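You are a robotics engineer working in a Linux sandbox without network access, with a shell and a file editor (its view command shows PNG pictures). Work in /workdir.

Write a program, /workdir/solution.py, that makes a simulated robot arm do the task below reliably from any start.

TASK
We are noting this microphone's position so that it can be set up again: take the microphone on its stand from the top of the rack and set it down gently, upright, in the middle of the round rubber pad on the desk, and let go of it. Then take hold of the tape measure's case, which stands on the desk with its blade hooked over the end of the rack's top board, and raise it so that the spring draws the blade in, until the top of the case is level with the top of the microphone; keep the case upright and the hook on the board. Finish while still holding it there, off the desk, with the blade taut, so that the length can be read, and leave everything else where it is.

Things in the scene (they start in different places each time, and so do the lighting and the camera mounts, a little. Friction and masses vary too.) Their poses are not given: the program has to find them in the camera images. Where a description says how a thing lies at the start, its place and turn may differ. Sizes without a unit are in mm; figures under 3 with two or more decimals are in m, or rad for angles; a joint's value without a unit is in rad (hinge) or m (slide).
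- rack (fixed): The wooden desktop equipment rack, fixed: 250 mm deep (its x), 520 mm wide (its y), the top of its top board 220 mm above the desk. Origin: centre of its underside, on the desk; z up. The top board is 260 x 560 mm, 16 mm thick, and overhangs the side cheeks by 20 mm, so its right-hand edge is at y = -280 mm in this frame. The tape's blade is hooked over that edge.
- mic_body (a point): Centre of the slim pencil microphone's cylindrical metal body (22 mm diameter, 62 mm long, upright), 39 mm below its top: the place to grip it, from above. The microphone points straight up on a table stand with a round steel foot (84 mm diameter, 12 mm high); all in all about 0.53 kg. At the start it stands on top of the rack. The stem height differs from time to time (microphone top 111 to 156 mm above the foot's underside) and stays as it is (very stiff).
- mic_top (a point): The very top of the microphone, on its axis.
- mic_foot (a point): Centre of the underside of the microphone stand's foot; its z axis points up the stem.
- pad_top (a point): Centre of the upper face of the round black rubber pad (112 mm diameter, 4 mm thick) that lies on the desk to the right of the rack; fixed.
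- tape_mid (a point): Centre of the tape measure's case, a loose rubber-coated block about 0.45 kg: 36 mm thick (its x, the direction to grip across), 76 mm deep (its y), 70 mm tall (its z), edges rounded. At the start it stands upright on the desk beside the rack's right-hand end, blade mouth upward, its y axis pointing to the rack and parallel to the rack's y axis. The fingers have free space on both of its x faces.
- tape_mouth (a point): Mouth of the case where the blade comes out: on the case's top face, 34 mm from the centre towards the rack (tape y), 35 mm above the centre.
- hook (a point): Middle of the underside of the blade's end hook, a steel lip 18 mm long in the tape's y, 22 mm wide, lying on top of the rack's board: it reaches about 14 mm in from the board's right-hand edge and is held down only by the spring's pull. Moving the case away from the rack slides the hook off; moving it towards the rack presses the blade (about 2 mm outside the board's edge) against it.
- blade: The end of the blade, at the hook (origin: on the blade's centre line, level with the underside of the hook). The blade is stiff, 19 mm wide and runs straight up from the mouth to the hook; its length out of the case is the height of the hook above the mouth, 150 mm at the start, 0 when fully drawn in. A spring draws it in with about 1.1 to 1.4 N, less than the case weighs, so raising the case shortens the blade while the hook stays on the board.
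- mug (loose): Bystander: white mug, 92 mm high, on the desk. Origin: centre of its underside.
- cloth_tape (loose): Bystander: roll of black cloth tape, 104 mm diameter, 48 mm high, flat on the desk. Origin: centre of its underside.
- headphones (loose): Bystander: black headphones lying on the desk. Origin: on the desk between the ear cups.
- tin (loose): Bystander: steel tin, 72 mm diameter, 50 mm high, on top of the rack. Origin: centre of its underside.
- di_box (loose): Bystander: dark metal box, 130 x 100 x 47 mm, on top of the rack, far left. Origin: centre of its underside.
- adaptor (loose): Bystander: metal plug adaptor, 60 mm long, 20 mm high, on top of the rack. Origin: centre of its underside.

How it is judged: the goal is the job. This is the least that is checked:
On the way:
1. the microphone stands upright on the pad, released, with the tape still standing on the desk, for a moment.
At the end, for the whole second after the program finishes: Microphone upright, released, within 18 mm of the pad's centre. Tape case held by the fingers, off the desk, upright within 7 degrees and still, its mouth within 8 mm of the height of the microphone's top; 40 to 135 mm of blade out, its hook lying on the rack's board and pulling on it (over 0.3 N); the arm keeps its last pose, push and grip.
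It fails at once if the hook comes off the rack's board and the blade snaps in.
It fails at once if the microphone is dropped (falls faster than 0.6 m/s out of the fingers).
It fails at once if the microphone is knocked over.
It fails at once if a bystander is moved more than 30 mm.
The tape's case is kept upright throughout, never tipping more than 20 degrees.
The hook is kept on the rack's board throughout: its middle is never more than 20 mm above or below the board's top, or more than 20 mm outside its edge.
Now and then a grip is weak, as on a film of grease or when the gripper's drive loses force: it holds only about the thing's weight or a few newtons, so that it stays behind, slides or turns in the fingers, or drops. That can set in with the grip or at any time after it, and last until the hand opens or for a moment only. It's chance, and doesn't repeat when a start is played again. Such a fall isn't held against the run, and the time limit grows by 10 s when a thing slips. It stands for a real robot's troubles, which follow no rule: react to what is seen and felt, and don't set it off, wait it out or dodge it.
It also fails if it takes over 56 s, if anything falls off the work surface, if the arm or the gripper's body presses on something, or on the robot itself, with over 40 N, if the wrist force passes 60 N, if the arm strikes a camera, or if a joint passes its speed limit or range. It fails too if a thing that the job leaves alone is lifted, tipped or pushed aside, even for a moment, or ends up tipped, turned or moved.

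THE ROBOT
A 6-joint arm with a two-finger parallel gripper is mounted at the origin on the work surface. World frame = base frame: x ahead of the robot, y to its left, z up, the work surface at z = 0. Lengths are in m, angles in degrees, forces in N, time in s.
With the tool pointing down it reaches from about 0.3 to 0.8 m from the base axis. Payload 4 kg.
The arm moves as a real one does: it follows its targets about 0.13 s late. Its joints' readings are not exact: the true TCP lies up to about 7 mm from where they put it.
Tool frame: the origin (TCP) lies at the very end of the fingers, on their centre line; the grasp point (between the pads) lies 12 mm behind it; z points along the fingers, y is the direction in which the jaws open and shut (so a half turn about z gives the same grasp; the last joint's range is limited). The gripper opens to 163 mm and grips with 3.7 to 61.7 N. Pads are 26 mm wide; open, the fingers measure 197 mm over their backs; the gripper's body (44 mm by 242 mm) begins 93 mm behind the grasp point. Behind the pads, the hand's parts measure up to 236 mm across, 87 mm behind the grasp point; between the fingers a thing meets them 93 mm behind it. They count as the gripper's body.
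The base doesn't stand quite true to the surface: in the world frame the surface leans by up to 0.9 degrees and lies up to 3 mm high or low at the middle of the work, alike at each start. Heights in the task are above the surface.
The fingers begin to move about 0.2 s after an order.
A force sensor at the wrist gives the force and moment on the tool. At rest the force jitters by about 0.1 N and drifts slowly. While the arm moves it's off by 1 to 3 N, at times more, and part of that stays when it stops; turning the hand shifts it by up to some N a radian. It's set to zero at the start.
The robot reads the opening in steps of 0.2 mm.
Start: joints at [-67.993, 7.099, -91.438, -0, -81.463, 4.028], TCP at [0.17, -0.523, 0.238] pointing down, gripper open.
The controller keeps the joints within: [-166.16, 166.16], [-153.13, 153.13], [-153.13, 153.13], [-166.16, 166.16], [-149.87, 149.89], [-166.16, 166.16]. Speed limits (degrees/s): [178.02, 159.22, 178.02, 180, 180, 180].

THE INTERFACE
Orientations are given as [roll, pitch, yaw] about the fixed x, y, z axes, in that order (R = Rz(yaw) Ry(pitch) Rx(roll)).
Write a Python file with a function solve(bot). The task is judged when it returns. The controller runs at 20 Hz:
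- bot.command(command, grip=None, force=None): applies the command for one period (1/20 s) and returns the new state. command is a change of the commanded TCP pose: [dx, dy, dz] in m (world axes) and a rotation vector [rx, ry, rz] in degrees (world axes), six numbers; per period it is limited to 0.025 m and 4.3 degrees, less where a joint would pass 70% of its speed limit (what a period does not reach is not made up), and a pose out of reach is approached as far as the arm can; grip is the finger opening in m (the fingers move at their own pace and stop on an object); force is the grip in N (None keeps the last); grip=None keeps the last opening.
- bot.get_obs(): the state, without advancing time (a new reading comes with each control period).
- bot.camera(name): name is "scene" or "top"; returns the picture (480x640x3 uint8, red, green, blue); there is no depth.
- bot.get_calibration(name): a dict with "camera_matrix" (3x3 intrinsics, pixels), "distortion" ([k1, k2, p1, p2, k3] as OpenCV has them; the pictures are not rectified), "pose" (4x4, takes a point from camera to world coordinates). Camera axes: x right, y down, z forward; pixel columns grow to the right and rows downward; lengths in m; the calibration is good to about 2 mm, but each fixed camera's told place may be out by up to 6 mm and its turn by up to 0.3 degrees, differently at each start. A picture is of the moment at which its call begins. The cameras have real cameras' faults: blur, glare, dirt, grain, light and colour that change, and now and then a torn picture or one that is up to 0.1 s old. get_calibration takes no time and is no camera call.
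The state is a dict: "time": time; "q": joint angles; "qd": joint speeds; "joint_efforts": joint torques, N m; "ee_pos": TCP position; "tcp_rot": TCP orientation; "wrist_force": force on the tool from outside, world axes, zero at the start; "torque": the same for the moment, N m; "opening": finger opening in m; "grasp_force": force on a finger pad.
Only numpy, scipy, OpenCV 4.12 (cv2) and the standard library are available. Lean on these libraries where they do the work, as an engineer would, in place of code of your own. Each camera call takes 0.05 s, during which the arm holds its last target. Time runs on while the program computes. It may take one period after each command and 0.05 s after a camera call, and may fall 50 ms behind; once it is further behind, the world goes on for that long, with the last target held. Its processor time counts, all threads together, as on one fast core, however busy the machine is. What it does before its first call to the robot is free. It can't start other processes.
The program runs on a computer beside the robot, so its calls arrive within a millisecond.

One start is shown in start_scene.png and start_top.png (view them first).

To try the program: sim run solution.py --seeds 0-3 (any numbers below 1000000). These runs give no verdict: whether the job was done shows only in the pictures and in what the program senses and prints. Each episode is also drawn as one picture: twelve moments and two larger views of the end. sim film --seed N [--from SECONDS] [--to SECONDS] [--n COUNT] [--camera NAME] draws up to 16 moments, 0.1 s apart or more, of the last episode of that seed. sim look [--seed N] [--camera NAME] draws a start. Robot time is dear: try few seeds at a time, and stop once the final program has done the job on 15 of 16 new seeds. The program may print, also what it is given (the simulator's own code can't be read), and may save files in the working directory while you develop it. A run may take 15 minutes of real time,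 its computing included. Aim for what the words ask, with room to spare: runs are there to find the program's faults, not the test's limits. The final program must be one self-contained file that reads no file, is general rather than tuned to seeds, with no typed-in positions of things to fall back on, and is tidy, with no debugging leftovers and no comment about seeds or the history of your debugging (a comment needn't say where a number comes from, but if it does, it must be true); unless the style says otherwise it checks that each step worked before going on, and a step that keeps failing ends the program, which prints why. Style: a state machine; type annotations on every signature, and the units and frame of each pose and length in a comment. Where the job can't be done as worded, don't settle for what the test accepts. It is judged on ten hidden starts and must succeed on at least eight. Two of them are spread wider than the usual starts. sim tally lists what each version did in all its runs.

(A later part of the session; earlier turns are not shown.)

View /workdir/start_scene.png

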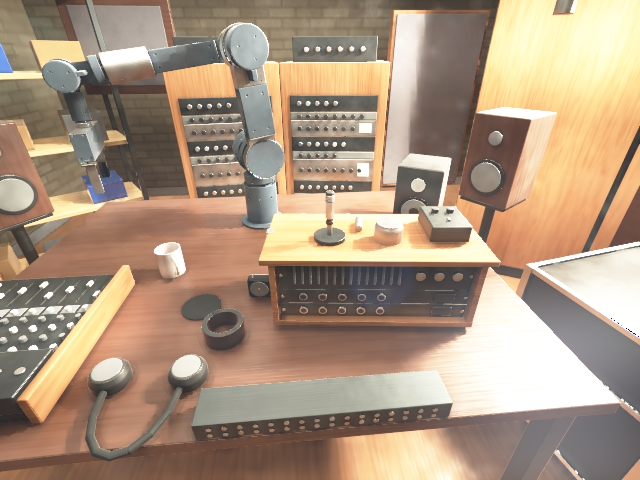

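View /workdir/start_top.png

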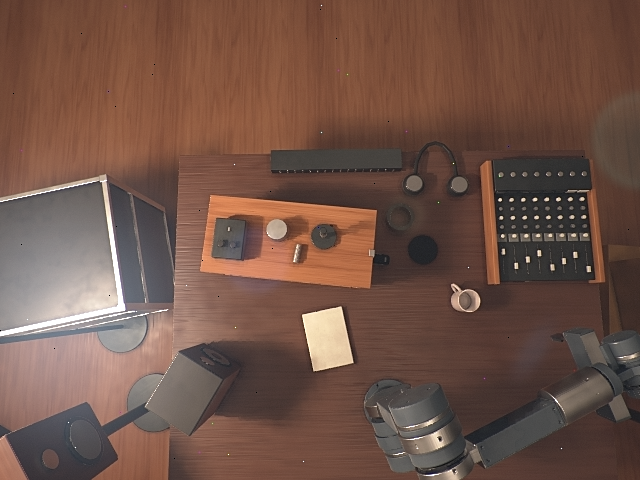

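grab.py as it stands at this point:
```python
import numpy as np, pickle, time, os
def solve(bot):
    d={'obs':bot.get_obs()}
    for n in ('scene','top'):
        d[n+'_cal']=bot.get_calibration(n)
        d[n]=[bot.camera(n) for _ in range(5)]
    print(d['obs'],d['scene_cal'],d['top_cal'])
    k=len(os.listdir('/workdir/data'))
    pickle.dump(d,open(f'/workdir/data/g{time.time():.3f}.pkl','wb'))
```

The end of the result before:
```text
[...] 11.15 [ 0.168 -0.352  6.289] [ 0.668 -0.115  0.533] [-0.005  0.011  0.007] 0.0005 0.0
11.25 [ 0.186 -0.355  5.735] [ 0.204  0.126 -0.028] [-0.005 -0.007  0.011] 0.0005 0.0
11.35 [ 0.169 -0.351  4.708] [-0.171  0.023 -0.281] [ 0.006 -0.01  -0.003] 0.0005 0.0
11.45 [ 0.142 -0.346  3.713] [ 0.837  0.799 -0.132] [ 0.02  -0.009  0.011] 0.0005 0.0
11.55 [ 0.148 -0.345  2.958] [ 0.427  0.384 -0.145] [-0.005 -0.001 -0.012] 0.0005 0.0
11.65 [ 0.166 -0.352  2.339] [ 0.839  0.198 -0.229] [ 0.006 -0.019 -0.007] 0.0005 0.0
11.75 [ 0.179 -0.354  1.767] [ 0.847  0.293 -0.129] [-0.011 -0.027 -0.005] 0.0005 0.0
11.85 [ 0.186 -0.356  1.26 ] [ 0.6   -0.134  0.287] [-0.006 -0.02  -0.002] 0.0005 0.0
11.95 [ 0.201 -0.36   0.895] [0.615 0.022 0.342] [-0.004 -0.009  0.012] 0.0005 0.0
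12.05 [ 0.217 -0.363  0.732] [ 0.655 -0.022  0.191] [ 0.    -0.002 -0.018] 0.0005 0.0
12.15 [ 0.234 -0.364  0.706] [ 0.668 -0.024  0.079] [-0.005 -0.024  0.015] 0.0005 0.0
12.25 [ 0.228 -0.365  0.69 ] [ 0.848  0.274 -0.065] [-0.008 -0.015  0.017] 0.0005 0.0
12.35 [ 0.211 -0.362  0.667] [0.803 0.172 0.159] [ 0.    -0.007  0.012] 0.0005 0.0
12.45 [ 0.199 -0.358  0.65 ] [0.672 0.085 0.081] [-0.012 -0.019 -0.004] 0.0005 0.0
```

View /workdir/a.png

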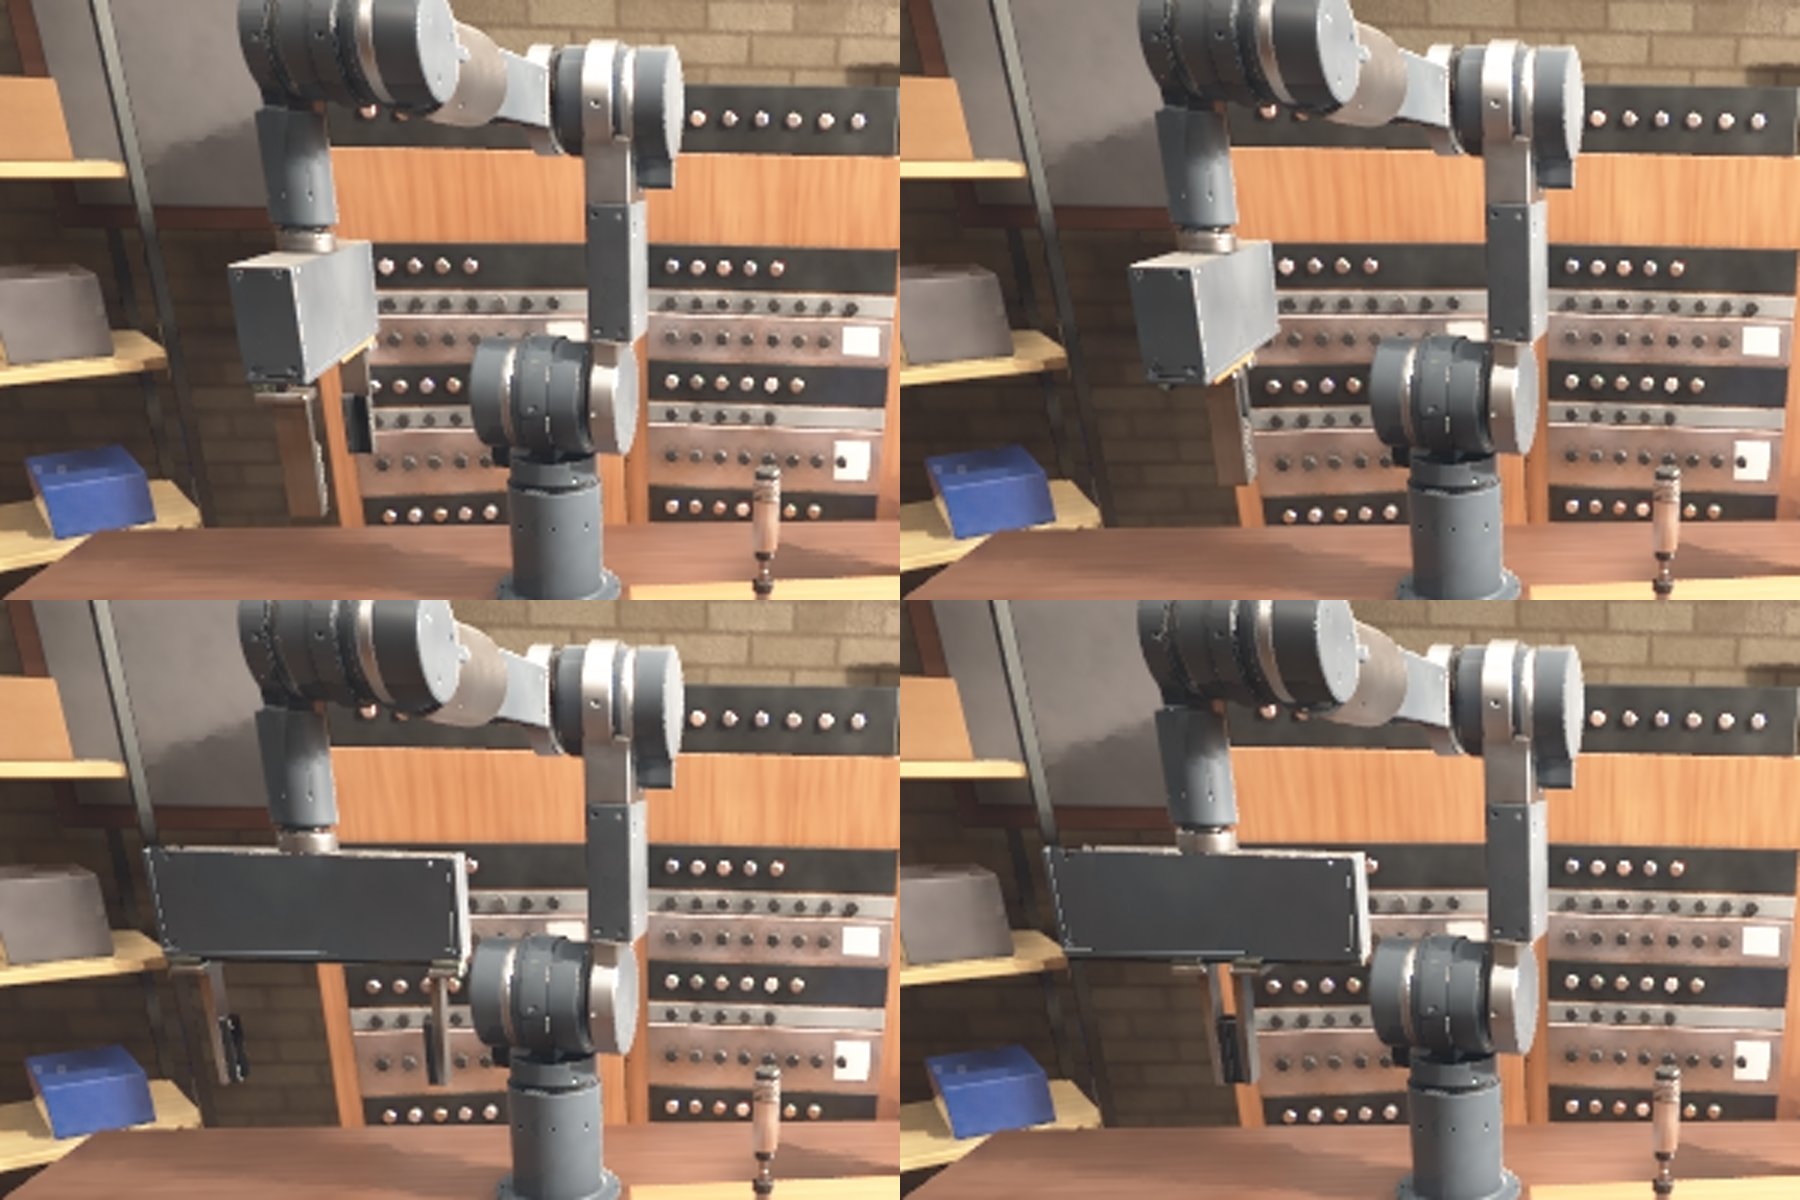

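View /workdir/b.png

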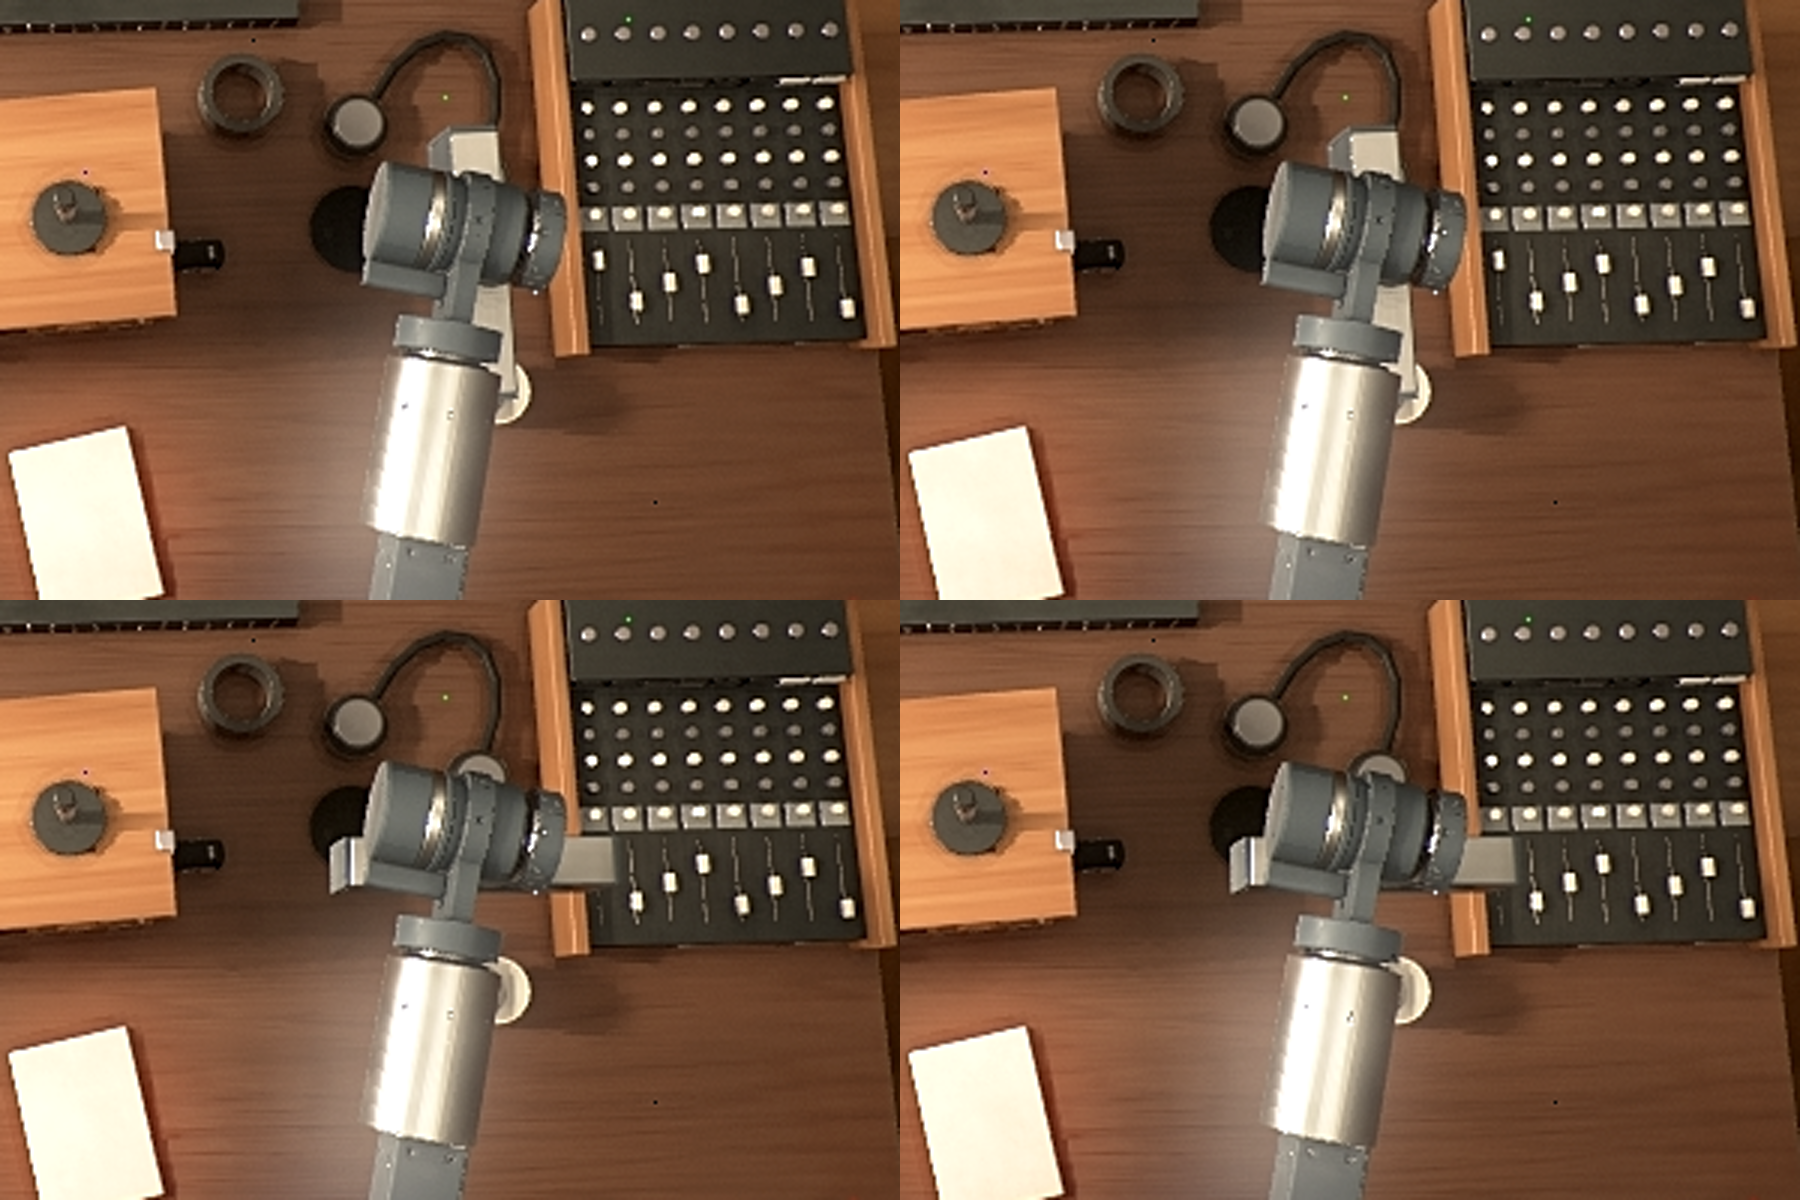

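```bash
cd /workdir; sed -i '/print(/d; s/range(5)/range(6)/' grab.py; sim run grab.py --seeds 5-24 | grep -c ran
cat > per.py <<'E'
import numpy as np, cv2
from scipy import ndimage
from scipy.optimize import least_squares
class View:
    def __init__(s,frames,cal):
        f=np.sort(np.array(frames),0); n=len(f)
        s.img=f[1:n-1].mean(0,dtype=np.float32) if n>2 else f.mean(0,dtype=np.float32)
        s.K=cal['camera_matrix'];s.D=cal['distortion'];s.T=np.linalg.inv(cal['pose']);s.c=cal['pose'][:3,3]
    def patch(s,o,du,dv,size):
        H=s.T[:3,:3]@np.c_[du,dv,np.asarray(o)-s.c]
        mx,my=cv2.initUndistortRectifyMap(s.K,s.D,np.linalg.inv(H),np.eye(3),size,cv2.CV_32FC1)
        return cv2.remap(s.img,mx,my,cv2.INTER_LINEAR,borderMode=cv2.BORDER_REPLICATE)
E
cat > v3.py <<'E'
from per import *
import glob,pickle
A=[];B=[]
for f in sorted(glob.glob('data/*.pkl')):
    d=pickle.load(open(f,'rb'))
    v=View(d['top'],d['top_cal'])
    A.append(v.patch([.95,.8,.22],[0,-.003,0],[-.003,0,0],(400,240)))
    v=View(d['scene'],d['scene_cal'])
    B.append(v.img[150:390,140:540])
g=lambda A:np.vstack([np.hstack(A[i:i+5]) for i in range(0,25,5)])[...,::-1]
cv2.imwrite('a.png',g(A));cv2.imwrite('b.png',g(B))
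E
python3 v3.py
```

View /workdir/a.png

View /workdir/b.png

```text
20
[ WARN:0@3.778] global loadsave.cpp:1063 imwrite_ Unsupported depth image for selected encoder is fallbacked to CV_8U.
```

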